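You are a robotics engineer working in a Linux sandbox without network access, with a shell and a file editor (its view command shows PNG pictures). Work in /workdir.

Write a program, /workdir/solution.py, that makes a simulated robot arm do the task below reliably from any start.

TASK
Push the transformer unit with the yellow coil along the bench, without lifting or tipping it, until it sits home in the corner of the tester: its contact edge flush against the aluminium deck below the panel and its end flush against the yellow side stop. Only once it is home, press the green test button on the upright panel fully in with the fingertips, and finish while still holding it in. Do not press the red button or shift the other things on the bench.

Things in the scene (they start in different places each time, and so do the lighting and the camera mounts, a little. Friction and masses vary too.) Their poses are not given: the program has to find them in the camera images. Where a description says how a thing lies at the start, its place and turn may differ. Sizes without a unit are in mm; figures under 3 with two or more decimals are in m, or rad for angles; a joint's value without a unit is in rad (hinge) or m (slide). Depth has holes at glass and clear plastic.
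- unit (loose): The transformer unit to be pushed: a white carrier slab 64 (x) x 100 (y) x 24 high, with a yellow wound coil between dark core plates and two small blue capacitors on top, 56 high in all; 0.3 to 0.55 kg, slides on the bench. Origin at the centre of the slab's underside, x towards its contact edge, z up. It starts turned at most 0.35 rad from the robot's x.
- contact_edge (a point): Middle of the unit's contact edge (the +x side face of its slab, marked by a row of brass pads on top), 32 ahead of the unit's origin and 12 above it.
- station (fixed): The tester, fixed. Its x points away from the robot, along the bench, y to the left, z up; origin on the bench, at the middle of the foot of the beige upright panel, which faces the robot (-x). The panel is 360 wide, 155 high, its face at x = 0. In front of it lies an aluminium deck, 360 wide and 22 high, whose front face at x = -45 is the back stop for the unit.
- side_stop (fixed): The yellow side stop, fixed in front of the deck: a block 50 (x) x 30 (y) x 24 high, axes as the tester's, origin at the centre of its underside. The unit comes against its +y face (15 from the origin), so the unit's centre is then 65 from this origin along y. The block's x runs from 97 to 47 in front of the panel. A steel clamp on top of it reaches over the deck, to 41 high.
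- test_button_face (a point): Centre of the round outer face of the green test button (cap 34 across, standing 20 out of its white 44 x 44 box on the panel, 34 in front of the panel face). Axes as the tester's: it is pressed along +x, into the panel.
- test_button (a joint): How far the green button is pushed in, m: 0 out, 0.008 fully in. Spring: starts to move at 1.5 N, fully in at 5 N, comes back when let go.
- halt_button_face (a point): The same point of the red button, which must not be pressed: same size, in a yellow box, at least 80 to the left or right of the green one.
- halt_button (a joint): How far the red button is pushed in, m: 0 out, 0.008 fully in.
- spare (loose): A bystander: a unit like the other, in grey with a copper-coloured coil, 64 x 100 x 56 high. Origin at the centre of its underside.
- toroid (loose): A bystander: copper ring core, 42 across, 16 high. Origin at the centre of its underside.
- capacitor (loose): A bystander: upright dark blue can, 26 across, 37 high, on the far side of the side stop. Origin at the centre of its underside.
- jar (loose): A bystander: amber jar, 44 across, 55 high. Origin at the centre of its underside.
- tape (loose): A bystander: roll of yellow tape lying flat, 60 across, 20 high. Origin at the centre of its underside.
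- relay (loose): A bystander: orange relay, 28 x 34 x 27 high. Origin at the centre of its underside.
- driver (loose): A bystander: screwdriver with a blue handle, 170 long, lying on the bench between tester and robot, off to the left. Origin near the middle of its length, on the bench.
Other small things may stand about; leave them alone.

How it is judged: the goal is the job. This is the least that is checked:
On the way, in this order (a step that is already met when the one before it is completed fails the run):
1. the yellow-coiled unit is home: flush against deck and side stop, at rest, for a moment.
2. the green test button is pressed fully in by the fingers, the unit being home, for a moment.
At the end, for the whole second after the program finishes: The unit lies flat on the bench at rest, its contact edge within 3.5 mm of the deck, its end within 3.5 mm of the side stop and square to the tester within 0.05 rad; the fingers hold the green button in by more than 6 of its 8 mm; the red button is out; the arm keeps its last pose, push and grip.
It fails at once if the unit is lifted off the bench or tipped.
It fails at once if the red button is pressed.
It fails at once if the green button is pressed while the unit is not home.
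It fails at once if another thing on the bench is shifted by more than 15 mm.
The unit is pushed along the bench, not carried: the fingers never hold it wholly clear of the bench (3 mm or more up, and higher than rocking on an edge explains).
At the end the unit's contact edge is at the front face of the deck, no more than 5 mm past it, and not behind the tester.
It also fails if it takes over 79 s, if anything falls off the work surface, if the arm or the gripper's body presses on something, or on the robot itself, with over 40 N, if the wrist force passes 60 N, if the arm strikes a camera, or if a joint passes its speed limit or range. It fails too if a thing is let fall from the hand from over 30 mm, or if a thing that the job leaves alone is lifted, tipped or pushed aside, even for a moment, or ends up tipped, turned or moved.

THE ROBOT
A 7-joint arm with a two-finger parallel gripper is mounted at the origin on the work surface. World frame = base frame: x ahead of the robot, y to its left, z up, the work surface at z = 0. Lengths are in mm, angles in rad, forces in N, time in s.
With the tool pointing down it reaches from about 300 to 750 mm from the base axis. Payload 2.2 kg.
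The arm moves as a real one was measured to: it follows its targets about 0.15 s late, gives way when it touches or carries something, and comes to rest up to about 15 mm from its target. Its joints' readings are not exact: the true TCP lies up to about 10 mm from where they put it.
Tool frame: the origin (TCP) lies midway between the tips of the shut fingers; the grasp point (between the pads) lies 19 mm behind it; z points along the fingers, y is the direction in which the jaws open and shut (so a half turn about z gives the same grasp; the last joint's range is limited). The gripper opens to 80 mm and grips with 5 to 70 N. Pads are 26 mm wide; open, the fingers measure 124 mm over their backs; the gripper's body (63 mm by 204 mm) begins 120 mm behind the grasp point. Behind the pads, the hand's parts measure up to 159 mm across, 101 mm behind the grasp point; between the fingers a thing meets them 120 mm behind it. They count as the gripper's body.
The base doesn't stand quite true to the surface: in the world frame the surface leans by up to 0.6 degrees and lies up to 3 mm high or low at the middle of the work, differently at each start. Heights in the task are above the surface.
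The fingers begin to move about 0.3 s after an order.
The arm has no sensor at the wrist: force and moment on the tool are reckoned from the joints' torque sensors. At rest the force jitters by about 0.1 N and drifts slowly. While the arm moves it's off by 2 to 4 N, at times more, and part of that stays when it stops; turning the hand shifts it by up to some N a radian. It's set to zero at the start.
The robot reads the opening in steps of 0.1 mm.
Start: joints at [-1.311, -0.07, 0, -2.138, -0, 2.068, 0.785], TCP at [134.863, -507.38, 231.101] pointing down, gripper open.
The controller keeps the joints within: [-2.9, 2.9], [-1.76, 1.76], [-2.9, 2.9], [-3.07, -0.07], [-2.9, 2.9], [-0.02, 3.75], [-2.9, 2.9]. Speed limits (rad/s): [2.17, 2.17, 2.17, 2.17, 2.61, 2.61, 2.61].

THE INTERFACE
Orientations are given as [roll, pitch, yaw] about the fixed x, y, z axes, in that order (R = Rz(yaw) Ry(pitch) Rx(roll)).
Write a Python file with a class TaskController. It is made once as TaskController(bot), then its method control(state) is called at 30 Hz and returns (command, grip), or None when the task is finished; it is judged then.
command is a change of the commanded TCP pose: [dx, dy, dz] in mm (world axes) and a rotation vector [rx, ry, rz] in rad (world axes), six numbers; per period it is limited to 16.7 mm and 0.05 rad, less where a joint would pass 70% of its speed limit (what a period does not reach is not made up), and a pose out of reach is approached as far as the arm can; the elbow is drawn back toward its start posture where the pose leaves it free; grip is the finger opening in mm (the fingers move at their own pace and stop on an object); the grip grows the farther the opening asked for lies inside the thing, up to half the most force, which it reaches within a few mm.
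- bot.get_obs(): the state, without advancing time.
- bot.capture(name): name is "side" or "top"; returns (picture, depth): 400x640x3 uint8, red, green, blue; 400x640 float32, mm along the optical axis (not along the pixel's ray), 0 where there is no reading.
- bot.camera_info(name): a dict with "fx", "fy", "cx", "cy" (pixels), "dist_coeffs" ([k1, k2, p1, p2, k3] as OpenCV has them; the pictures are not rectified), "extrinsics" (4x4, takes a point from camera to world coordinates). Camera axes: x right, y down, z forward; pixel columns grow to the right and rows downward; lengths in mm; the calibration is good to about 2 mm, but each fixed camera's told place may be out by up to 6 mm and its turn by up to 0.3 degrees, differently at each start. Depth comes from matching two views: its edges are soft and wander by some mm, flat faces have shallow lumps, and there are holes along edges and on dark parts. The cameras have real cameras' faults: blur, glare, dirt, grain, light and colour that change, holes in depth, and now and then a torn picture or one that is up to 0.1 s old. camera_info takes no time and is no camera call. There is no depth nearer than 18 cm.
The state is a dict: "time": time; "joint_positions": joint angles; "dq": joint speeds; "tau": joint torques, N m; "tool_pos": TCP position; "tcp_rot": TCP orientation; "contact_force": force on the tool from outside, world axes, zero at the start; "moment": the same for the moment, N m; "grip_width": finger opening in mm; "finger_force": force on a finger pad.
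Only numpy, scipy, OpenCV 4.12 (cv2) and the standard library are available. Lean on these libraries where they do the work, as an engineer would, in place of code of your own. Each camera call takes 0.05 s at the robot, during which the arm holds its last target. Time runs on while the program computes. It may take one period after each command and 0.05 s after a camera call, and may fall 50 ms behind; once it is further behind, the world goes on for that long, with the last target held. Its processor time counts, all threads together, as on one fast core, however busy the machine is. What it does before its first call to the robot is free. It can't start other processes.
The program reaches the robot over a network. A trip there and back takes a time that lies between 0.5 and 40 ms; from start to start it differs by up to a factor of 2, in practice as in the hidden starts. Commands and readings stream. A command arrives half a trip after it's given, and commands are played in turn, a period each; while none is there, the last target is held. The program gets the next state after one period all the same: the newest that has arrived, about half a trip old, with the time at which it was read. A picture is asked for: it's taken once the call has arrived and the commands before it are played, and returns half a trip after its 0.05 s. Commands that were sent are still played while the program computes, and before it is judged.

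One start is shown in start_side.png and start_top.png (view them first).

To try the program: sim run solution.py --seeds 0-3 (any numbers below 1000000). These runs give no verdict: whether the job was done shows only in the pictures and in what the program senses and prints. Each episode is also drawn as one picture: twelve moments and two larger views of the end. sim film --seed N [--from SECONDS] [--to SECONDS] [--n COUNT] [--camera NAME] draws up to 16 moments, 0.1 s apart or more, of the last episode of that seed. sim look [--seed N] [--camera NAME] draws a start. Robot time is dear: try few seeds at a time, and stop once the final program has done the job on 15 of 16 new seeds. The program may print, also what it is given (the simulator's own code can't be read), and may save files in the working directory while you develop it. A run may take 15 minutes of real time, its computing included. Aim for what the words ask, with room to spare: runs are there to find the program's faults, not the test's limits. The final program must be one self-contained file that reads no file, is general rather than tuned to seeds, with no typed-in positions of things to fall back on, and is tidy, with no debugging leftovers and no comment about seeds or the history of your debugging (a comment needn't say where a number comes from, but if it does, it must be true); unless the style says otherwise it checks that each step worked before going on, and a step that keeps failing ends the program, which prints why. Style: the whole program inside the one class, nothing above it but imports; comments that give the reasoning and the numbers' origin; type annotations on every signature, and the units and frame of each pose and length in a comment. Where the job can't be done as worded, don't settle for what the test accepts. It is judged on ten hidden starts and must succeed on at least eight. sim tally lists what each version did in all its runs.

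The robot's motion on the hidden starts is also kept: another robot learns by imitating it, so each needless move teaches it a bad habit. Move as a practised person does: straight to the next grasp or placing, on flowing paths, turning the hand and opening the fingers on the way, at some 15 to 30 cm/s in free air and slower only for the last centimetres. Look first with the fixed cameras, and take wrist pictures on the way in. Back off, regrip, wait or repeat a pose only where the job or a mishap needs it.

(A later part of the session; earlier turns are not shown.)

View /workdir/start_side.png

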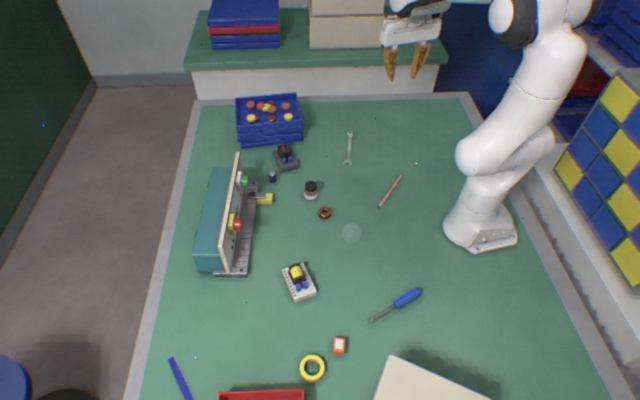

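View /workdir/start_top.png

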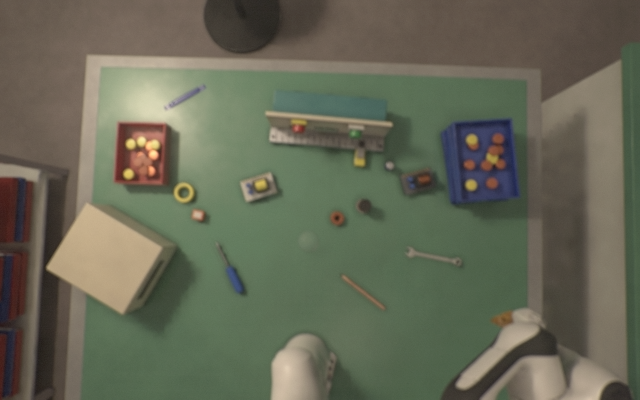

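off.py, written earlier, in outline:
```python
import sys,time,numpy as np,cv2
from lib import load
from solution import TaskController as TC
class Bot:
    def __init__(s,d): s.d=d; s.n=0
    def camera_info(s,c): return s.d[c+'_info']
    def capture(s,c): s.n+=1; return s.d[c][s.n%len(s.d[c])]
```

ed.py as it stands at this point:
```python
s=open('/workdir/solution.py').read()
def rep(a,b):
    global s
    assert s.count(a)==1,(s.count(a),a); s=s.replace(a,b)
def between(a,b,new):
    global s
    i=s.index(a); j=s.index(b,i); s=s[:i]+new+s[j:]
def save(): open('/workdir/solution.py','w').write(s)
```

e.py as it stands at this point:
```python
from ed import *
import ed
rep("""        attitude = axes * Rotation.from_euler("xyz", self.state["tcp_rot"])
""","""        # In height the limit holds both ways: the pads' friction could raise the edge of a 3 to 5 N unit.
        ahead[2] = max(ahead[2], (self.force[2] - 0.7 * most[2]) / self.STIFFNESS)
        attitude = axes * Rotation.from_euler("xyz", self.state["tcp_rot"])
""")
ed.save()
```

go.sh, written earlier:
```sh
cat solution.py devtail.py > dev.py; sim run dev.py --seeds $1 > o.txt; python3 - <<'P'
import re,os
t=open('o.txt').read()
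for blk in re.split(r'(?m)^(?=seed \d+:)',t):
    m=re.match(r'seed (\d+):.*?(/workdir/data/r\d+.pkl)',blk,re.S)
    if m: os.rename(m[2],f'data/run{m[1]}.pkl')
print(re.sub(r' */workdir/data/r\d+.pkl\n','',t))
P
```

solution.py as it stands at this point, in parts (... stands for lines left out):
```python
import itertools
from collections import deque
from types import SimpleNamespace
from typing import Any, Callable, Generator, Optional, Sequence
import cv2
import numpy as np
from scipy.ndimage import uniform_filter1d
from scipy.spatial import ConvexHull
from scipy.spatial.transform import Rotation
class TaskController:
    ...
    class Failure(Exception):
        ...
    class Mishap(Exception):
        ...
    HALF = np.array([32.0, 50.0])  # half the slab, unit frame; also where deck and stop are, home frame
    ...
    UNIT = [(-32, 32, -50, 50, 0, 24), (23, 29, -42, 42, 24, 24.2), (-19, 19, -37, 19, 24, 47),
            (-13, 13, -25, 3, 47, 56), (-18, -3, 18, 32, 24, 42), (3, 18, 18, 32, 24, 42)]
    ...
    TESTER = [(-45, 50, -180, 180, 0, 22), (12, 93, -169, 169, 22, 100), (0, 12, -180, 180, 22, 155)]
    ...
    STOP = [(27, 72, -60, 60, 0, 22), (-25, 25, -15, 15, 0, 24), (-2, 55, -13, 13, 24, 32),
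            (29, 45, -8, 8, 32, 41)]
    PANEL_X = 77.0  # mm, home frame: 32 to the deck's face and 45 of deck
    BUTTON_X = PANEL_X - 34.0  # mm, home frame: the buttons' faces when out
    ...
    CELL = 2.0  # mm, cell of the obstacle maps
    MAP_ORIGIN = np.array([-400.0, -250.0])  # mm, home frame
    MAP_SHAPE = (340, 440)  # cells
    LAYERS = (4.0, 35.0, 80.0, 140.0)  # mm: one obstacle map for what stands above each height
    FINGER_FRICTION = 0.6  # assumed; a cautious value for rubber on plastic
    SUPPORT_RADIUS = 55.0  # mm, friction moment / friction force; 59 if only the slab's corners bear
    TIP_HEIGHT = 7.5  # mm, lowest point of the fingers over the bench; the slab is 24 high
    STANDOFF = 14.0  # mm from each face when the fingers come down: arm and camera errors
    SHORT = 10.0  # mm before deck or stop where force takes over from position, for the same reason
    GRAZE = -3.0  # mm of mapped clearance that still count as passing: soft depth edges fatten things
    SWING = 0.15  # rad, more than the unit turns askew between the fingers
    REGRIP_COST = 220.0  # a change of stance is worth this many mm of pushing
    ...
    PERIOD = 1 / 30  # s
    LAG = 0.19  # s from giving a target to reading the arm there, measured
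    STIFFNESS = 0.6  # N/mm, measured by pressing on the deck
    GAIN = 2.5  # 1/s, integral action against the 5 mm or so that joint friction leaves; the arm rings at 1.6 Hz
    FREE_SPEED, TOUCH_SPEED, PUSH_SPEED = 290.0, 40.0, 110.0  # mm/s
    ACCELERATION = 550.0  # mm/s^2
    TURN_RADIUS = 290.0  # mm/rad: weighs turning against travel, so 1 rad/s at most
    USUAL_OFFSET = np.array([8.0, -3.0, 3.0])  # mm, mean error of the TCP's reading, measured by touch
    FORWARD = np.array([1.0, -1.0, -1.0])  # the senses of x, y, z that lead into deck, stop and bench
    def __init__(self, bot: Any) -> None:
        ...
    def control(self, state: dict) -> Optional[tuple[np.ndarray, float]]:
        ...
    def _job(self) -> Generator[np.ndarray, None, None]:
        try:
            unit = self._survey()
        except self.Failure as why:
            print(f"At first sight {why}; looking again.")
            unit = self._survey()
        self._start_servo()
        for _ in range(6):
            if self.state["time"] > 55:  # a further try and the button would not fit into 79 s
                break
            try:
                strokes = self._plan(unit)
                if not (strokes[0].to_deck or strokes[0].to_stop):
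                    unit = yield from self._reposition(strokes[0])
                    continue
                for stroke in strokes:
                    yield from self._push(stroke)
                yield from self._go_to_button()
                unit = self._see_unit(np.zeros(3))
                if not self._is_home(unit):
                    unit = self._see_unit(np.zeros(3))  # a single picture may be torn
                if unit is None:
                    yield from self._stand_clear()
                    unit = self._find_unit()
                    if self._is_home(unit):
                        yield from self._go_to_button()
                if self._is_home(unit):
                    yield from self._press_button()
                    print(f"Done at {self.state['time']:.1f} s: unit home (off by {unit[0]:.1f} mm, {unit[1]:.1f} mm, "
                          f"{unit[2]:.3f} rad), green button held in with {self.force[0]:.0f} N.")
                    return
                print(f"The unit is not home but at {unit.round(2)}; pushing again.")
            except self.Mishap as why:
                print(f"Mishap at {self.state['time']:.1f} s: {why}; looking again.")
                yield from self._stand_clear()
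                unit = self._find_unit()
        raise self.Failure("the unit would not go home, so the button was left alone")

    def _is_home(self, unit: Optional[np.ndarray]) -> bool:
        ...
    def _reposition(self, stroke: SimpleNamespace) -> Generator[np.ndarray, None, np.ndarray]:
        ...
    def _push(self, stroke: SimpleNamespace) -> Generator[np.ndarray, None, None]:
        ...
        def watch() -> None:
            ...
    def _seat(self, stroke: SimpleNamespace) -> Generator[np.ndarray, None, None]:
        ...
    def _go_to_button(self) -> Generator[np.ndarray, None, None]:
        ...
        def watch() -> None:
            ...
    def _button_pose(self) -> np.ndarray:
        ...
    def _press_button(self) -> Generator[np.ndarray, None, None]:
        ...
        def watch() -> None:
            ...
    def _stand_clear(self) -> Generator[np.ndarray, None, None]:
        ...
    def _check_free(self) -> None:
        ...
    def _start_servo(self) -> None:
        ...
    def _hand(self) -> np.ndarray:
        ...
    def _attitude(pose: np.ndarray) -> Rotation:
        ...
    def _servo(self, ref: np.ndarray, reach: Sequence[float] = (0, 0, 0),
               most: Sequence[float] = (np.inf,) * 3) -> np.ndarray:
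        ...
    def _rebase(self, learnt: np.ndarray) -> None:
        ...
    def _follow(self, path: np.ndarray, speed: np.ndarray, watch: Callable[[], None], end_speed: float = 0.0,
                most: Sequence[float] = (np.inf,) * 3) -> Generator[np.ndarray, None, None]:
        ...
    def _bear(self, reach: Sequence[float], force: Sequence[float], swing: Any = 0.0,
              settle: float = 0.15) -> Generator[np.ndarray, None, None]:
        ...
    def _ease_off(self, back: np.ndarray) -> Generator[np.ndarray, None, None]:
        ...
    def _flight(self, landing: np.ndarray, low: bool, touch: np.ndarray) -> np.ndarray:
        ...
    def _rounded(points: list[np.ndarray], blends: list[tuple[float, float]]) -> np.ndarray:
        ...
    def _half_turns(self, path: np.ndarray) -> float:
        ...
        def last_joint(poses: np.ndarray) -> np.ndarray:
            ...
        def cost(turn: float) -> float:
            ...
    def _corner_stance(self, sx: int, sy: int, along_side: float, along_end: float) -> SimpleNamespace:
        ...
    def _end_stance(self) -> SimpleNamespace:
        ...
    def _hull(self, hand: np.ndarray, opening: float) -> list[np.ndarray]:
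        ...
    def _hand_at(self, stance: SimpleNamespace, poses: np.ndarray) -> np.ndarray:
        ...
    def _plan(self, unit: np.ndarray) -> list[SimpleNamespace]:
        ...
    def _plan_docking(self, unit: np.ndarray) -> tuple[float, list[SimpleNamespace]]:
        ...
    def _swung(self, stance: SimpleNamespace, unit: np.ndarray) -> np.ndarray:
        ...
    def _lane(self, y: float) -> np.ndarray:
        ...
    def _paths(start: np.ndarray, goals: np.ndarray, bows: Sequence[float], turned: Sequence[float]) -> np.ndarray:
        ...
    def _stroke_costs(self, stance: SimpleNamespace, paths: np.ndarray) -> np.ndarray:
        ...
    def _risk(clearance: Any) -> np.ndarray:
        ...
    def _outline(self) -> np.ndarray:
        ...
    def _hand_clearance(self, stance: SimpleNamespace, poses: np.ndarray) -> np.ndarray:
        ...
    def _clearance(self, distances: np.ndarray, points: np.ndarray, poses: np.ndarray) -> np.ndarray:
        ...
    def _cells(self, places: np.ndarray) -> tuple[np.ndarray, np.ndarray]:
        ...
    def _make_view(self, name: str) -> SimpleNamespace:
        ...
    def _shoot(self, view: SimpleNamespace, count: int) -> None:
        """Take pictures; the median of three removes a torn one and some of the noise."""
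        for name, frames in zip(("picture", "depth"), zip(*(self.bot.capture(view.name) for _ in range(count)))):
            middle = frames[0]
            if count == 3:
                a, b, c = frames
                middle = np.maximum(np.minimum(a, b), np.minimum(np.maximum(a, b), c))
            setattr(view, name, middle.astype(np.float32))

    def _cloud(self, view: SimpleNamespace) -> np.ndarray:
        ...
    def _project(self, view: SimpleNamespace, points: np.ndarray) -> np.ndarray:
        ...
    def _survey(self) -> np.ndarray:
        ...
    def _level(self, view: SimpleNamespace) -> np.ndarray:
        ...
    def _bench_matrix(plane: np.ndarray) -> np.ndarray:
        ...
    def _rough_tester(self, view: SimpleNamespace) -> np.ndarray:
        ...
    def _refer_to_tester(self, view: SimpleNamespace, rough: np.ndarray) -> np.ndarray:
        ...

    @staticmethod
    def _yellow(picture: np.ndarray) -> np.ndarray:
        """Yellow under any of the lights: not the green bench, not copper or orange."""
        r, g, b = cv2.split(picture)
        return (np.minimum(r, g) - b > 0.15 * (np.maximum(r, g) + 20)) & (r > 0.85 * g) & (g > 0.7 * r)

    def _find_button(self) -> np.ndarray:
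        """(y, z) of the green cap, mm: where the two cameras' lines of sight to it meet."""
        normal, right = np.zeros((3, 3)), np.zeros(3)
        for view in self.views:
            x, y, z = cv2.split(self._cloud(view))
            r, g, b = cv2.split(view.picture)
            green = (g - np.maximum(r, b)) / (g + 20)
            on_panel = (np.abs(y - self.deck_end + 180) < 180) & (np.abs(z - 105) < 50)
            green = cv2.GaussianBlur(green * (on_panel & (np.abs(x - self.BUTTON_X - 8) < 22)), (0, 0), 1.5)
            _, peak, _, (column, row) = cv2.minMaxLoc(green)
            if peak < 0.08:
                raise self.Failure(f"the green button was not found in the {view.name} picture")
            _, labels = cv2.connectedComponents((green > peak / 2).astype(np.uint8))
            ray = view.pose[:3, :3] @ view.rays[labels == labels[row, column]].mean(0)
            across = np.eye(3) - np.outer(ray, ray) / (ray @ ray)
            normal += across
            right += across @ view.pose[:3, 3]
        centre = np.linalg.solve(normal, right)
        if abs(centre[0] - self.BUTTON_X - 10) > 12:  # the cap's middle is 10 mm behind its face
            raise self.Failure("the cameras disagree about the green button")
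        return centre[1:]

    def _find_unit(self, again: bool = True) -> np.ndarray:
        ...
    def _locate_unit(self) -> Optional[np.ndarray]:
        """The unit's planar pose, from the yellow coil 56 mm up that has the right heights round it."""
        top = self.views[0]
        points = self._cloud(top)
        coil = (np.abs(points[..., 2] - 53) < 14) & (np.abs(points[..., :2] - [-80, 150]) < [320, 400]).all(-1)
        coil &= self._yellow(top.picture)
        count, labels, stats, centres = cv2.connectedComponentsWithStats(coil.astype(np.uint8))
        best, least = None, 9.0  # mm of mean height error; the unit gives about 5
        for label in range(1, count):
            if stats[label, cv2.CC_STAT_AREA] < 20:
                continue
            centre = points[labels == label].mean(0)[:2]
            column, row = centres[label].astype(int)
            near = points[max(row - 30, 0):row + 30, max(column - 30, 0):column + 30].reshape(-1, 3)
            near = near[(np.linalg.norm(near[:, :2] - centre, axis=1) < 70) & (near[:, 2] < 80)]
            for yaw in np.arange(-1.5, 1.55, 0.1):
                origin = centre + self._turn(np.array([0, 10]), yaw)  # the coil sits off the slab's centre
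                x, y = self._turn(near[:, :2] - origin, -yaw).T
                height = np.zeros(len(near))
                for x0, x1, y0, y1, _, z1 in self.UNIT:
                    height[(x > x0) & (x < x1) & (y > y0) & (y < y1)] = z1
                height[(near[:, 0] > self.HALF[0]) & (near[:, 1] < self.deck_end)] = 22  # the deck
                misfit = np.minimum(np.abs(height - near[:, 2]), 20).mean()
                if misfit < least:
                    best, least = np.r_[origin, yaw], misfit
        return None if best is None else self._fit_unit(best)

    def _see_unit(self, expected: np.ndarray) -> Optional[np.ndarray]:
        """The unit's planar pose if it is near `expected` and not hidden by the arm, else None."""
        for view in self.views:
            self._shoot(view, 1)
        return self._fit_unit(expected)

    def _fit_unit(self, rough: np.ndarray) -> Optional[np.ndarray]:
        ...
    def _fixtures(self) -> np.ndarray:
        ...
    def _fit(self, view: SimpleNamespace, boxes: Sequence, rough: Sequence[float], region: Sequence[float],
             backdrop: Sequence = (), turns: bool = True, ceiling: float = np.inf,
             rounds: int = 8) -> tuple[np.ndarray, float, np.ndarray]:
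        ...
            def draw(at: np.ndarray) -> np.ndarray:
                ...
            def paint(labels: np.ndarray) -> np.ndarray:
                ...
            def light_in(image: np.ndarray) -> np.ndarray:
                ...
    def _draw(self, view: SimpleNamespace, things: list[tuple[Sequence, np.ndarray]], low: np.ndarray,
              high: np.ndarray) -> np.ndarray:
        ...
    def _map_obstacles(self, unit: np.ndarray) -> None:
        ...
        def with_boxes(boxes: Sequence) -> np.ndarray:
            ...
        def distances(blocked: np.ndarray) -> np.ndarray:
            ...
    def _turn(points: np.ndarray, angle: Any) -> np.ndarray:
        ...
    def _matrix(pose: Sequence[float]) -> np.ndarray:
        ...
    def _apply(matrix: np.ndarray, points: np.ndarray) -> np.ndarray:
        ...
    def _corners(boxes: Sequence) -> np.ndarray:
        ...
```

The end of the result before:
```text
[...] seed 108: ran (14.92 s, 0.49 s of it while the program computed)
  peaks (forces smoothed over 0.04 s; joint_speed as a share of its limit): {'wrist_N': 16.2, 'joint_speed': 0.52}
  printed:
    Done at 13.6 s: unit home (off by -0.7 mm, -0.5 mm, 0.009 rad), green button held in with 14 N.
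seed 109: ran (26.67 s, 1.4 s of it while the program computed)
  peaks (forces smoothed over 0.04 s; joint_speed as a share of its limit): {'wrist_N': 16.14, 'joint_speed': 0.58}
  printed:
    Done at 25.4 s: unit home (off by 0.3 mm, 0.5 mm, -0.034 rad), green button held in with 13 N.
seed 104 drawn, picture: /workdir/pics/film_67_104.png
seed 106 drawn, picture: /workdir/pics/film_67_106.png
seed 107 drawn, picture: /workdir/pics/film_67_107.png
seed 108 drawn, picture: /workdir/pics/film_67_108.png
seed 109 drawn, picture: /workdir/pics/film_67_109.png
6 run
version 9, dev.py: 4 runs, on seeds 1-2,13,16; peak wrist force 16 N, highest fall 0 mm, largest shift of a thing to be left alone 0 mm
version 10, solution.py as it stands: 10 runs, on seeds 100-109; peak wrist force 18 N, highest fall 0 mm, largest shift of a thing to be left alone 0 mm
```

```bash
cd /workdir && cat grab.py lib.py; sim look --seed 105 --camera top
```

View /workdir/pics/film_67_104.png

```text
import numpy as np, pickle, os, time
class TaskController:
    def __init__(s, bot):
        s.bot=bot
    def control(s, st):
        d={'st':st}
        for c in ('top','side'):
            d[c]=[s.bot.capture(c) for _ in range(4)]
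            d[c+'_info']=s.bot.camera_info(c)
        n=len(os.listdir('/workdir/data'))
        fn='/workdir/data/g%d.pkl'%time.time_ns()
        pickle.dump(d,open(fn,'wb'))
        print(fn)
        return None
import pickle,cv2,numpy as np
def load(i): return pickle.load(open(f'data/s{i}.pkl','rb'))
def K(I): return np.array([[I['fx'],0,I['cx']],[0,I['fy'],I['cy']],[0,0,1]])
def rays(I):
    u,v=np.meshgrid(np.arange(640.),np.arange(400.))
    p=cv2.undistortPoints(np.stack([u,v],-1).reshape(-1,1,2),K(I),I['dist_coeffs']).reshape(400,640,2)
    return np.dstack([p,np.ones((400,640))])
def cloud(I,D):
    E=I['extrinsics']; return (rays(I)*D[...,None])@E[:3,:3].T+E[:3,3]
def proj(I,P):
    E=I['extrinsics']; c=(P.reshape(-1,3)-E[:3,3])@E[:3,:3]
    return cv2.projectPoints(c,np.zeros(3),np.zeros(3),K(I),I['dist_coeffs'])[0].reshape(P.shape[:-1]+(2,))
def med(d,cam):
    im=np.median([a for a,b in d[cam]],0).astype(np.uint8)
    D=np.array([b for a,b in d[cam]]); n=(D>0).sum(0); D=D.sum(0)/np.maximum(n,1)
    return im,D
picture: /workdir/pics/look_1.png
```

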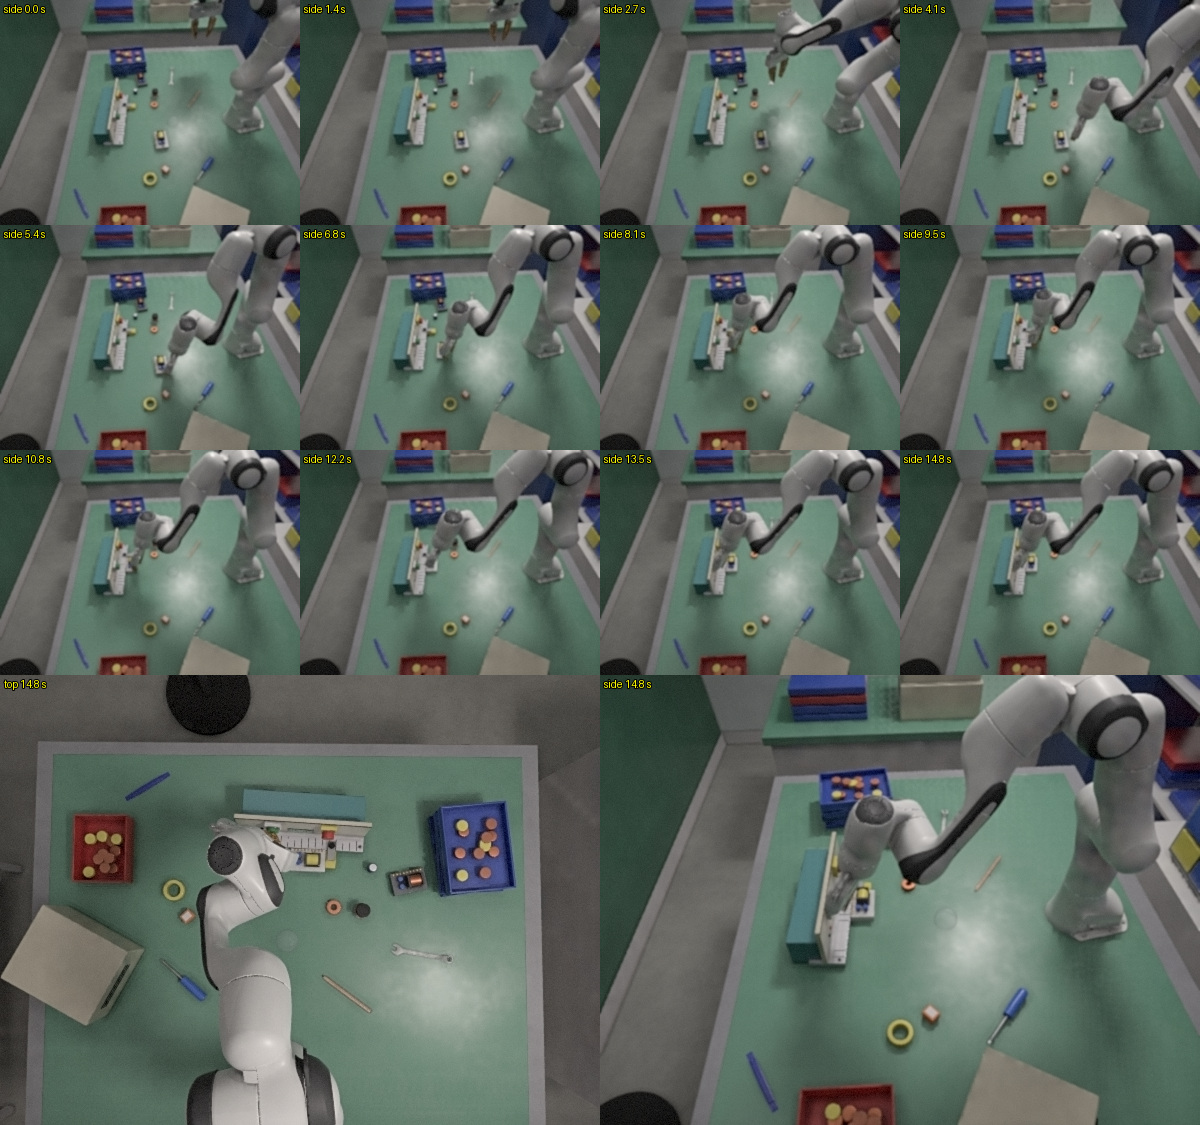

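```bash
cd /workdir && sim run grab.py --seeds 105 | tee o.txt; mv $(grep -o '/workdir/data/g[0-9]*.pkl' o.txt) data/s105.pkl
cat > one.py <<'EOF'
from off import *
i=int(sys.argv[1]); d=load(i); c=TC(Bot(d)); c.state=d['st']; u=c._survey(); print(u,c.deck_end)
try: st=c._plan(u); print([(tuple(int(v) for v in s.stance.back),round(s.stance.opening),s.path[-1]) for s in st])
except c.Failure as e: print(e); st=[]
print('home clearance',c._clearance(c.loose_map,c._outline(),np.zeros(3)))
a=cv2.resize(drawplan(c,u,st,str(i)),None,fx=2.5,fy=2.5,interpolation=cv2.INTER_NEAREST)
v=c.views[0]; p=c._project(v,np.array([[-60.,100,0]]))[0].astype(int)
b=cv2.resize(v.picture.astype(np.uint8)[p[1]-80:p[1]+80,p[0]-110:p[0]+110,::-1],(997,725),interpolation=cv2.INTER_CUBIC)
cv2.imwrite('plan.png',np.hstack([a,b]))
EOF
python3 one.py 105
```

View /workdir/plan.png

```text
seed 105: ran (1.79 s)
  peaks (forces smoothed over 0.04 s; joint_speed as a share of its limit): {'wrist_N': 0.07, 'joint_speed': 0.0}
  printed:
    /workdir/data/g1799223205740040151.pkl
1 run
[-36.79 199.84   0.03] 239.93751160362328
[((-1, 1), 74, array([-10.,  28.,   0.]))]
home clearance 77.15039
```

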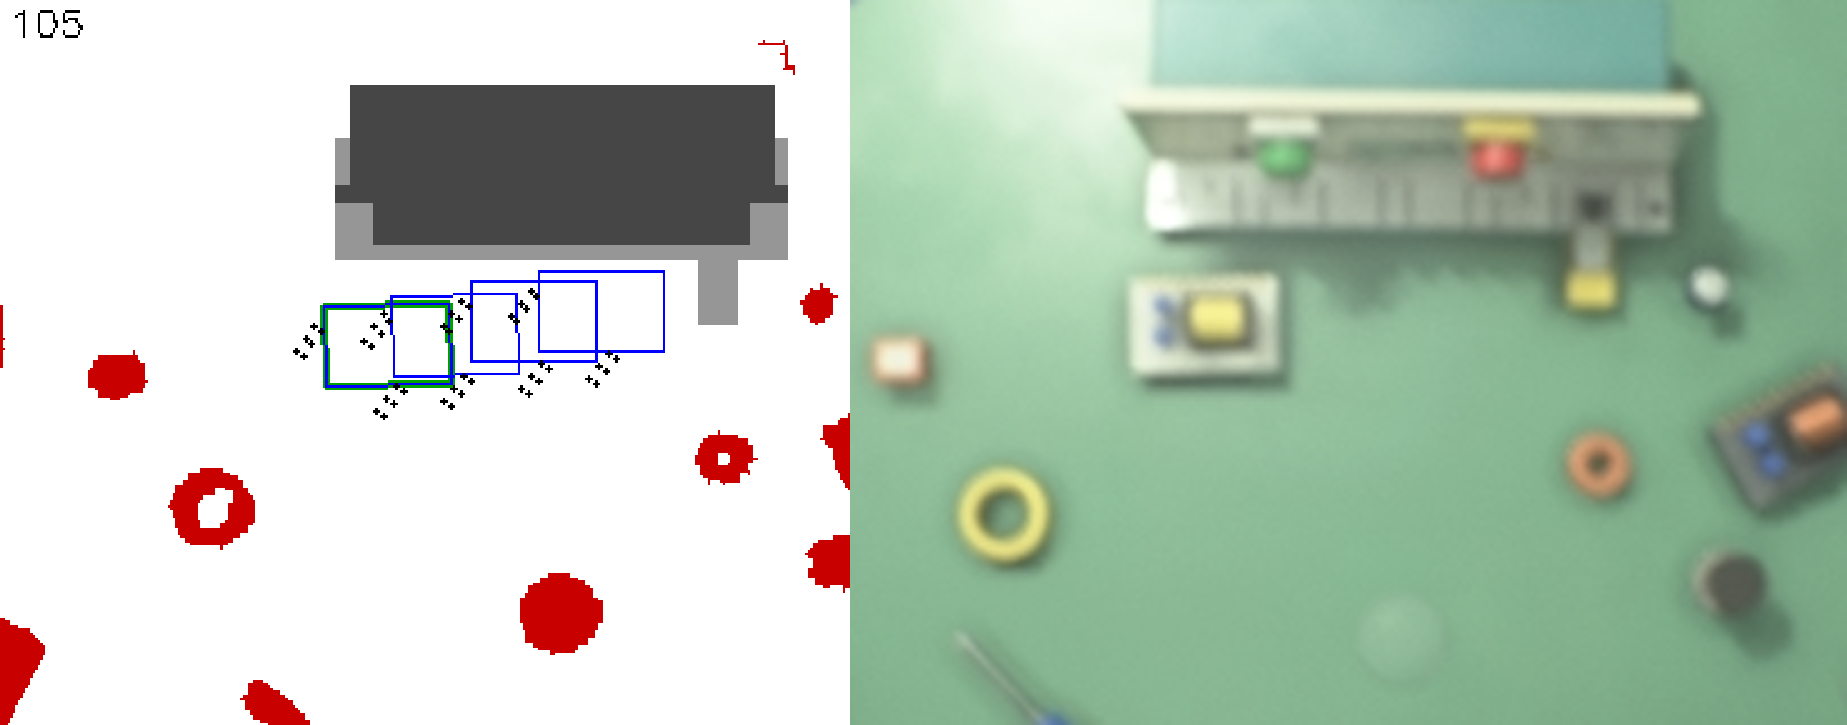

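```bash
cd /workdir && cat > two.py <<'EOF'
from off import *
d=load(105); T=[]
for k in range(4):
    b=Bot(d); b.n=k-1; c=TC(b); c.state=d['st']; u=c._survey()
    try: st=c._plan(u); print(k,u,[(tuple(int(v) for v in s.stance.back),round(s.stance.opening),s.path[-1]) for s in st])
    except c.Failure as e: print(k,u,e); st=[]
    T.append(drawplan(c,u,st,str(k)))
R=[np.hstack(T)]
for cam in ('top',):
    R.append(np.hstack([cv2.resize(p[60:260,200:440,::-1],(340,290)) for p,_ in d[cam]]))
    R.append(np.hstack([cv2.resize(cv2.applyColorMap(np.clip((D[60:260,200:440]-np.median(D)+150)*1.3,0,255).astype(np.uint8),2),(340,290)) for _,D in d[cam]]))
cv2.imwrite('plan.png',np.vstack(R))
EOF
python3 two.py
```

View /workdir/plan.png

```text
0 [-106.78 -204.85    0.5 ] no way to push the unit home without touching a bystander
1 [-36.79 199.84   0.03] [((-1, 1), 74, array([-10.,  28.,   0.]))]
2 [-106.67 -204.92    0.5 ] no way to push the unit home without touching a bystander
3 [-106.56 -204.91    0.5 ] no way to push the unit home without touching a bystander
```

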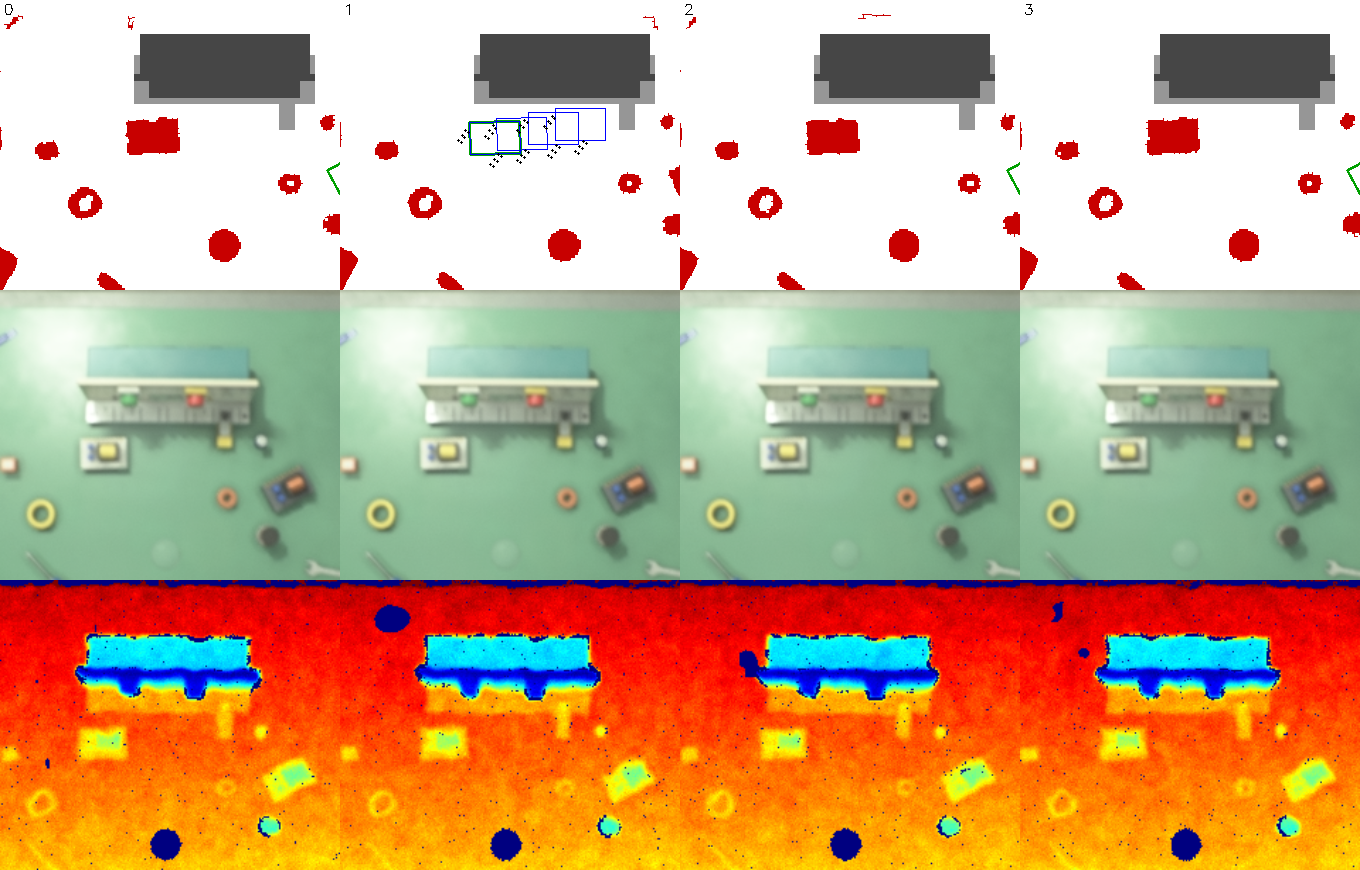

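```bash
cd /workdir && cat > hue.py <<'EOF'
from off import *
import itertools
for i in [*range(32),105]:
    d=load(i); b=Bot(d); c=TC(b); c.state=d['st']; u=c._survey(); top=c.views[0]; P=c._cloud(top)
    r,g,bl=cv2.split(top.picture)
    coil=(np.abs(P[...,2]-53)<14)&(np.abs(P[...,:2]-[-80,150])<[320,400]).all(-1)&(r-bl>0.15*(r+20))&(r>.85*g)
    n,L,S,C=cv2.connectedComponentsWithStats(coil.astype(np.uint8)); out=[]
    for l in range(1,n):
        if S[l,4]<20: continue
        m=L==l; col=np.median(top.picture[m],0); ctr=P[m].mean(0)
        out.append('%s%s n%d hue %.2f g/r %.2f y%.2f'%('U' if np.linalg.norm(ctr[:2]-u[:2])<25 else '-',ctr[:2].round(),S[l,4],(col[1]-col[2])/(col[0]-col[2]),col[1]/col[0],c._yellow(top.picture)[m].mean()))
    print(i,' | '.join(sorted(out)[::-1]))
EOF
python3 hue.py
```

```text
0 U[-109.   76.] n109 hue 0.90 g/r 0.96 y1.00 | -[122. 401.] n42 hue 0.03 g/r 0.54 y0.00 | -[100. 528.] n89 hue 0.14 g/r 0.74 y0.00 | -[ 13. 385.] n78 hue 0.08 g/r 0.61 y0.00 | -[ -7. 528.] n93 hue 0.14 g/r 0.74 y0.00
1 U[-71. 326.] n119 hue 0.96 g/r 0.99 y1.00 | -[-110. -220.] n103 hue 0.31 g/r 0.75 y0.00
2 U[-176.  267.] n143 hue 0.76 g/r 0.89 y0.92 | -[ -90. -214.] n122 hue 0.28 g/r 0.70 y0.00
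3 U[-111.  291.] n135 hue 0.71 g/r 0.87 y0.90 | -[-134. -224.] n104 hue 0.27 g/r 0.70 y0.00
4 U[-40. 339.] n133 hue 0.75 g/r 0.89 y0.92 | -[-129. -185.] n117 hue 0.35 g/r 0.72 y0.00
5 U[-163.  178.] n106 hue 0.83 g/r 0.94 y0.91 | -[102. 399.] n43 hue -0.09 g/r 0.60 y0.00 | -[-36. 387.] n62 hue -0.07 g/r 0.61 y0.00 | -[-27. 531.] n93 hue -0.22 g/r 0.59 y0.00 | -[ 92. 531.] n40 hue -0.20 g/r 0.55 y0.00
6 U[-23. 269.] n125 hue 0.79 g/r 0.90 y0.90 | -[-112. -167.] n114 hue 0.29 g/r 0.70 y0.01
7 U[-42. 285.] n135 hue 0.77 g/r 0.90 y0.92 | -[-38. 538.] n37 hue 0.07 g/r 0.50 y0.00 | -[ 27. 541.] n31 hue 0.08 g/r 0.49 y0.00 | -[ -95. -184.] n113 hue 0.31 g/r 0.73 y0.00
8 U[-74.  71.] n142 hue 0.83 g/r 0.92 y0.92 | -[-29. 477.] n21 hue 0.04 g/r 0.47 y0.00 | -[ 87. 467.] n62 hue 0.07 g/r 0.49 y0.00 | -[ 27. 476.] n22 hue 0.06 g/r 0.46 y0.00
9 U[-54.  87.] n144 hue 0.76 g/r 0.90 y0.87 | -[ -9. 456.] n107 hue 0.08 g/r 0.60 y0.00
10 U[-65. 212.] n122 hue 0.91 g/r 0.96 y0.98 | -[-111. -178.] n105 hue 0.26 g/r 0.72 y0.00
11 U[-140.  357.] n107 hue 0.97 g/r 0.99 y0.99 | -[-133. -210.] n114 hue 0.34 g/r 0.79 y0.14
12 U[-74. 247.] n128 hue 0.84 g/r 0.93 y0.98 | -[ -59. -227.] n119 hue 0.21 g/r 0.68 y0.00
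13 U[ 67. 302.] n126 hue 0.77 g/r 0.90 y0.90 | -[ -92. -225.] n109 hue 0.22 g/r 0.70 y0.00
14 U[158. 298.] n150 hue 0.79 g/r 0.91 y0.91 | -[ -74. -237.] n74 hue 0.28 g/r 0.71 y0.00
15 U[-62. 371.] n137 hue 0.88 g/r 0.95 y0.93 | -[ -21. -238.] n87 hue 0.28 g/r 0.72 y0.00
16 U[-172.  292.] n125 hue 0.84 g/r 0.93 y0.95 | -[-75. 469.] n54 hue 0.05 g/r 0.48 y0.00 | -[ 70. 473.] n20 hue 0.07 g/r 0.49 y0.00
17 U[-56. 131.] n119 hue 0.79 g/r 0.91 y0.97 | -[-43. 519.] n42 hue 0.06 g/r 0.52 y0.00 | -[ 23. 518.] n28 hue 0.11 g/r 0.57 y0.00
18 U[-131.   23.] n105 hue 0.85 g/r 0.93 y0.98 | -[-16. 541.] n110 hue 0.05 g/r 0.53 y0.00 | -[ 84. 544.] n28 hue 0.08 g/r 0.55 y0.00
19 U[-56.  39.] n123 hue 0.66 g/r 0.85 y0.87 | -[-98. 487.] n32 hue 0.05 g/r 0.49 y0.00 | -[ 14. 497.] n39 hue 0.05 g/r 0.47 y0.00
20 U[-103.  319.] n111 hue 0.91 g/r 0.96 y0.99 | -[ -73. -238.] n65 hue 0.24 g/r 0.69 y0.00
21 U[-65.  56.] n102 hue 0.70 g/r 0.85 y0.96 | -[-33. 501.] n161 hue 0.07 g/r 0.51 y0.00
22 U[-171.  193.] n149 hue 0.76 g/r 0.89 y0.90 | -[-49. 459.] n89 hue 0.09 g/r 0.54 y0.00 | -[ 57. 459.] n49 hue 0.04 g/r 0.52 y0.00
23 U[-151.  -31.] n145 hue 0.76 g/r 0.89 y0.95 | -[-72. 489.] n36 hue 0.04 g/r 0.47 y0.00 | -[-14. 346.] n53 hue 0.07 g/r 0.48 y0.00 | -[ 82. 495.] n30 hue 0.02 g/r 0.43 y0.00 | -[  4. 493.] n85 hue 0.03 g/r 0.43 y0.00
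24 U[-118.  181.] n147 hue 0.76 g/r 0.88 y0.93 | -[-102. -205.] n121 hue 0.32 g/r 0.69 y0.00
25 U[-50. 146.] n137 hue 0.66 g/r 0.86 y0.87 | -[ -96. -225.] n107 hue 0.21 g/r 0.68 y0.00
26 U[-135.  185.] n105 hue 1.06 g/r 1.02 y1.00 | -[-55. 499.] n22 hue -0.04 g/r 0.56 y0.00 | -[ 40. 492.] n114 hue -0.04 g/r 0.57 y0.00 | -[ -87. -225.] n83 hue 0.24 g/r 0.72 y0.00
27 U[-153.  -64.] n142 hue 0.85 g/r 0.94 y0.96 | -[-71. 532.] n33 hue 0.06 g/r 0.52 y0.00 | -[ 86. 531.] n33 hue 0.06 g/r 0.43 y0.00 | -[ 60. 389.] n53 hue 0.10 g/r 0.49 y0.00 | -[ 10. 533.] n71 hue 0.03 g/r 0.43 y0.00
28 U[-156.  206.] n132 hue 0.66 g/r 0.85 y0.90 | -[-52. 528.] n74 hue 0.07 g/r 0.48 y0.00 | -[ 49. 536.] n23 hue 0.06 g/r 0.49 y0.00
29 U[-145.   82.] n122 hue 0.77 g/r 0.88 y0.96 | -[76. 68.] n46 hue 1.00 g/r 1.00 y0.59 | -[-316.  510.] n161 hue 0.96 g/r 0.99 y1.00 | -[-159. -164.] n81 hue 0.64 g/r 0.92 y0.10 | -[ 74. 194.] n84 hue 0.66 g/r 0.92 y0.19 | -[ 71. -46.] n83 hue 0.68 g/r 0.93 y0.08 | -[ 57. 536.] n47 hue 0.28 g/r 0.66 y0.00 | -[ -53. -244.] n46 hue 0.45 g/r 0.81 y0.02
30 U[ 30. 271.] n126 hue 0.87 g/r 0.94 y0.98 | -[-103. -246.] n23 hue 0.23 g/r 0.81 y0.00 | -[ 16. 516.] n141 hue 0.03 g/r 0.49 y0.00
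31 U[-139.   96.] n119 hue 0.72 g/r 0.87 y0.91 | -[-45. 515.] n43 hue 0.05 g/r 0.52 y0.00 | -[ 83. 517.] n44 hue 0.06 g/r 0.51 y0.00 | -[ 16. 513.] n34 hue 0.09 g/r 0.54 y0.00
105 U[-35. 189.] n119 hue 0.94 g/r 0.98 y1.00 | -[-33. 516.] n61 hue 0.23 g/r 0.71 y0.00 | -[ 68. 516.] n68 hue 0.24 g/r 0.73 y0.00 | -[ -99. -215.] n134 hue 0.43 g/r 0.76 y0.56
```

```bash
cd /workdir && cat > e.py <<'EOF'
from ed import *
import ed
between('''        """Yellow under any of the lights''','''    def _find_button''','''        """Yellow under any of the lights: not the green bench, not copper or orange."""
        r, g, b = cv2.split(picture)
        # The hue (g - b) / (r - b), which glare does not change, measured over 0.65 on the unit's coil
        # and up to 0.45 on the spare's.
        return (np.minimum(r, g) - b > 0.15 * (np.maximum(r, g) + 20)) & (r > 0.85 * g) & (g - b > 0.54 * (r - b))

''')
between('''        best, least = None, 9.0''','''    def _see_unit''','''        areas = stats[:, cv2.CC_STAT_AREA]
        for label in sorted(range(1, count), key=lambda i: -areas[i]):  # of two coils the yellower comes first
            if areas[label] < 20:
                break
            centre = points[labels == label].mean(0)[:2]
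            column, row = centres[label].astype(int)
            near = points[max(row - 30, 0):row + 30, max(column - 30, 0):column + 30].reshape(-1, 3)
            near = near[(np.linalg.norm(near[:, :2] - centre, axis=1) < 70) & (near[:, 2] < 80)]
            best, least = None, 9.0  # mm of mean height error; the unit gives about 5
            for yaw in np.arange(-1.5, 1.55, 0.1):
                origin = centre + self._turn(np.array([0, 10]), yaw)  # the coil sits off the slab's centre
                x, y = self._turn(near[:, :2] - origin, -yaw).T
                height = np.zeros(len(near))
                for x0, x1, y0, y1, _, z1 in self.UNIT:
                    height[(x > x0) & (x < x1) & (y > y0) & (y < y1)] = z1
                height[(near[:, 0] > self.HALF[0]) & (near[:, 1] < self.deck_end)] = 22  # the deck
                misfit = np.minimum(np.abs(height - near[:, 2]), 20).mean()
                if misfit < least:
                    best, least = np.r_[origin, yaw], misfit
            unit = None if best is None else self._fit_unit(best)
            if unit is not None:
                return unit
        return None

''')
rep("count, labels, stats, centres = cv2.connectedComponentsWithStats(coil","count, labels, stats, centres = cv2.connectedComponentsWithStats(coil")
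rep('''                middle = np.maximum(np.minimum(a, b), np.minimum(np.maximum(a, b), c))
''','''                middle = np.maximum(np.minimum(a, b), np.minimum(np.maximum(a, b), c))
                # Glare makes holes that come and go; only those in all three are kept.
                middle = np.where(middle > 0, middle, np.maximum(np.maximum(a, b), c))
''')
between('''        try:
            unit = self._survey()''','''                if not (strokes[0]''','''        try:
            unit = self._survey()
            strokes = self._plan(unit)
        except self.Failure as why:
            print(f"At first sight, {why}; looking again.")
            unit = self._survey()
            strokes = self._plan(unit)
        self._start_servo()
        for attempt in range(6):
            if self.state["time"] > 55:  # a further try and the button would not fit into 79 s
                break
            if attempt:
                strokes = self._plan(unit)
            try:
''')
ed.save()
EOF
python3 e.py; python3 two.py; python3 off.py; bash go.sh 104,106
```

```text
0 [-36.91 199.64   0.03] [((-1, 1), 74, array([-10.,  28.,   0.]))]
1 [-36.88 199.67   0.03] [((-1, 1), 74, array([-10.,  28.,   0.]))]
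2 [-37.02 199.96   0.03] [((-1, 1), 74, array([-10.,  28.,   0.]))]
3 [-36.84 199.68   0.03] [((-1, 1), 74, array([-10.,  28.,   0.]))]
0 0.09 0.60 0.02 [-112.54   85.12    0.53] btn [ 75.26 130.94] [((-1, 1), 62, array([-10.,  28.,   0.]))]
1 0.09 0.40 0.01 [-72.6  337.34   0.19] btn [-69.95 123.02] [((-1, 1), 58, array([-10., 110.,   0.]))]
2 0.09 0.32 0.03 [-177.58  279.86    0.32] btn [-92.97 125.12] [((-1, 1), 58, array([-10.,  60.,   0.]))]
3 0.09 0.34 0.03 [-108.36  302.24   -0.19] btn [ 83.9  125.88] [((-1, 1), 62, array([-10.,  28.,   0.]))]
4 0.09 0.28 0.01 [-42.67 350.74   0.1 ] btn [ 91.89 125.87] [((-1, 1), 74, array([-10.,  28.,   0.]))]
5 0.09 0.36 0.03 [-163.88  188.84   -0.05] btn [ 45.5  125.89] [((-1, 1), 62, array([-10.,  28.,   0.]))]
6 0.09 0.36 0.03 [-16.48 277.22  -0.64] btn [-51.74 123.35] [((-1, 1), 62, array([-10.,  28.,   0.]))]
7 0.08 0.29 0.01 [-45.04 295.58   0.28] btn [-84.14 123.58] [((-1, 1), 74, array([-10.,  20.,   0.]))]
8 0.08 0.42 0.02 [-73.86  82.06  -0.13] btn [ 47.18 127.1 ] [((-1, 1), 62, array([-10.,  28.,   0.]))]
9 0.09 0.37 0.02 [-49.8   98.08  -0.29] btn [-95.52 123.99] [((-1, 1), 62, array([-10.,  28.,   0.]))]
10 0.09 0.32 0.03 [-62.79 223.68  -0.17] btn [ 67.62 127.77] [((-1, 1), 62, array([-10.,  60.,   0.]))]
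11 0.09 0.43 0.02 [-145.64  369.96    0.31] btn [ 97.37 126.75] [((-1, 1), 58, array([-10.,  85.,   0.])), ((0, 1), 0, array([12., 10.,  0.]))]
12 0.08 0.35 0.01 [-78.7  257.97   0.68] btn [-69.61 123.88] [((-1, 1), 74, array([-10.,  60.,   0.]))]
13 0.08 0.47 0.86 [ 69.38 310.8   -0.24] btn [ 94.   124.99] [((1, 1), 74, array([-80., 215.,   0.])), ((-1, 1), 62, array([-10., 110.,   0.])), ((0, 1), 0, array([12., 10.,  0.]))]
14 0.08 0.35 0.86 [157.47 310.76   0.06] btn [-99.13 124.19] [((1, 1), 74, array([-55.  , 290.  ,   0.06])), ((-1, 1), 74, array([-10.,  60.,   0.]))]
15 0.08 0.35 0.01 [-65.07 380.27   0.3 ] btn [ 70.93 127.98] [((-1, 1), 74, array([-10., 110.,   0.])), ((0, 1), 0, array([12., 10.,  0.]))]
16 0.08 0.40 0.35 [-173.93  302.51    0.24] btn [-59.86 131.42] [((-1, 1), 74, array([-10.,  28.,   0.]))]
17 0.08 0.29 0.02 [-55.14 144.43   0.27] btn [-64.14 128.57] [((-1, 1), 74, array([-10.,  28.,   0.]))]
18 0.08 0.28 0.01 [-127.93   33.23   -0.34] btn [-60.22 119.58] [((-1, 1), 73, array([-10.,  20.,   0.]))]
19 0.08 0.47 0.01 [-52.62  50.15  -0.3 ] btn [-74.36 132.91] [((-1, 1), 73, array([-10.,  28.,   0.]))]
a bystander lies in the unit's home place; the job can't be done without shifting it
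20 0.08 0.38 0.00 [-105.61  330.36    0.14] btn [-85.38 125.83] []
21 0.08 0.41 0.01 [-62.76  67.03  -0.25] btn [ 96.02 124.54] [((-1, 1), 62, array([-10.,  28.,   0.]))]
22 0.09 0.40 0.04 [-169.37  204.53   -0.02] btn [-98.12 123.94] [((-1, 1), 73, array([-10.,  28.,   0.]))]
23 0.09 0.47 0.01 [-151.99  -20.79    0.08] btn [-79.08 126.03] [((-1, 1), 77, array([-10.,  20.,   0.]))]
24 0.08 0.39 0.02 [-113.45  191.48   -0.61] btn [ 84.17 124.31] [((-1, 1), 62, array([-10.,  28.,   0.]))]
25 0.08 0.28 0.03 [-48.28 158.02  -0.27] btn [ 46.71 122.55] [((-1, 1), 62, array([-10., 110.,   0.])), ((0, 1), 0, array([12., 10.,  0.]))]
26 0.08 0.44 0.03 [-138.53  196.28    0.48] btn [-82.04 121.31] [((-1, 1), 62, array([-10.,  60.,   0.]))]
27 0.08 0.46 0.41 [-147.77  -53.87   -0.64] btn [-89.64 127.69] [((-1, -1), 74, array([-55.,  65.,   0.])), ((-1, 1), 62, array([-10.,  28.,   0.]))]
28 0.08 0.34 0.02 [-161.19  217.29    0.59] btn [ 71.99 128.2 ] [((-1, 1), 58, array([-10.,  28.,   0.]))]
29 0.08 0.28 0.01 [-140.1    87.99   -0.52] btn [ 41.37 124.45] [((-1, 1), 73, array([-10.,  28.,   0.]))]
30 0.08 0.39 0.51 [ 26.71 283.75   0.53] btn [ 62.74 124.22] [((1, 1), 77, array([-80.  , 190.  ,   0.53])), ((-1, 1), 74, array([-10.,  28.,   0.]))]
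31 0.08 0.50 0.01 [-135.07  106.02   -0.39] btn [-43.53 124.6 ] [((-1, 1), 62, array([-10.,  28.,   0.]))]
seed 104: ran (18.08 s, 0.49 s of it while the program computed)
  peaks (forces smoothed over 0.04 s; joint_speed as a share of its limit): {'wrist_N': 16.85, 'joint_speed': 0.4}
  printed:
    0.08 fit [-168.037  172.145    0.126] ['top [-168.814  171.835    0.129] 0.97', 'side [-164.224  173.674    0.135] 0.85']
    0.08 unit [-168.037  172.145    0.126] btn [101.611 125.206] [(array([-1.,  1.]), 62, array([-10.,  28.,   0.]), True)]
    8.53  -> [-24.942  58.383   8.071] [ 9.59  -0.954 -2.211]
    10.06  -> [-25.787  21.968   6.735] [  5.119 -11.733   2.561]
    10.32 eased [-34.767  26.597   7.106] [ 1.772 -6.859  2.741] offset [15.399 -6.564  3.   ]
    11.82 fit [-2.488  0.739  0.009] ['top [-2.488  0.739  0.009] 0.96', 'side [-1.493  3.63   0.018] 0.92']
    13.53  -> [ 39.017 105.737 120.765] [14.567 -0.008 -5.804]
    Done at 13.5 s: unit home (off by -2.5 mm, 0.7 mm, 0.009 rad), green button held in with 15 N.
    13.79 eased [ 37.804 106.007 119.552] [ 8.566  0.067 -4.283] offset [15.399 -6.564  3.   ]
    16.32 TRUTH
    16.32 fit [-1.997  0.665 -0.001] ['top [-2.394  0.402  0.003] 0.97', 'side [-1.585  2.042 -0.004] 0.92']
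    q min [-1.311 -0.524 -0.414 -2.847 -0.571  2.068  0.653] max [ 0.149  0.354  0.876 -2.131  0.308  2.844  2.108]
seed 106: ran (15.49 s, 0.42 s of it while the program computed)
  peaks (forces smoothed over 0.04 s; joint_speed as a share of its limit): {'wrist_N': 15.72, 'joint_speed': 0.36}
  printed:
    0.08 fit [-43.079  30.563   0.103] ['top [-43.402  30.701   0.102] 0.97', 'side [-42.855  30.034   0.104] 0.95']
    0.08 unit [-43.079  30.563   0.103] btn [-30.94  123.235] [(array([-1.,  1.]), 62, array([-10.,  28.,   0.]), True)]
    6.50  -> [-32.088  58.443   8.185] [ 9.62  -2.444 -2.424]
    7.87  -> [-33.34   25.041   5.427] [  4.643 -12.19    3.477]
    8.13 eased [-34.647  26.692   5.454] [ 2.054 -6.331  3.385] offset [ 7.846 -3.491  3.   ]
    9.63 fit [-2.003 -0.114 -0.018] ['top [0. 0. 0.] 0.00', 'side [-2.003 -0.114 -0.018] 0.94']
    11.37  -> [ 39.194 -28.748 118.4  ] [13.953  2.508 -6.374]
    Done at 11.4 s: unit home (off by -2.0 mm, -0.1 mm, -0.018 rad), green button held in with 14 N.
    11.63 eased [ 38.176 -28.386 116.662] [ 7.517  2.071 -3.635] offset [ 7.846 -3.491  3.   ]
    13.80 TRUTH
    13.80 fit [-1.972 -0.081 -0.011] ['top [-1.888  0.069 -0.003] 0.96', 'side [-2.079 -0.7   -0.022] 0.94']
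    q min [-1.311 -0.405 -0.283 -2.709 -0.493  2.068  0.652] max [ 0.004  0.38   0.586 -2.138  0.203  2.821  1.706]
seed 104 drawn, picture: /workdir/pics/film_70_104.png
seed 106 drawn, picture: /workdir/pics/film_70_106.png
2 run
```

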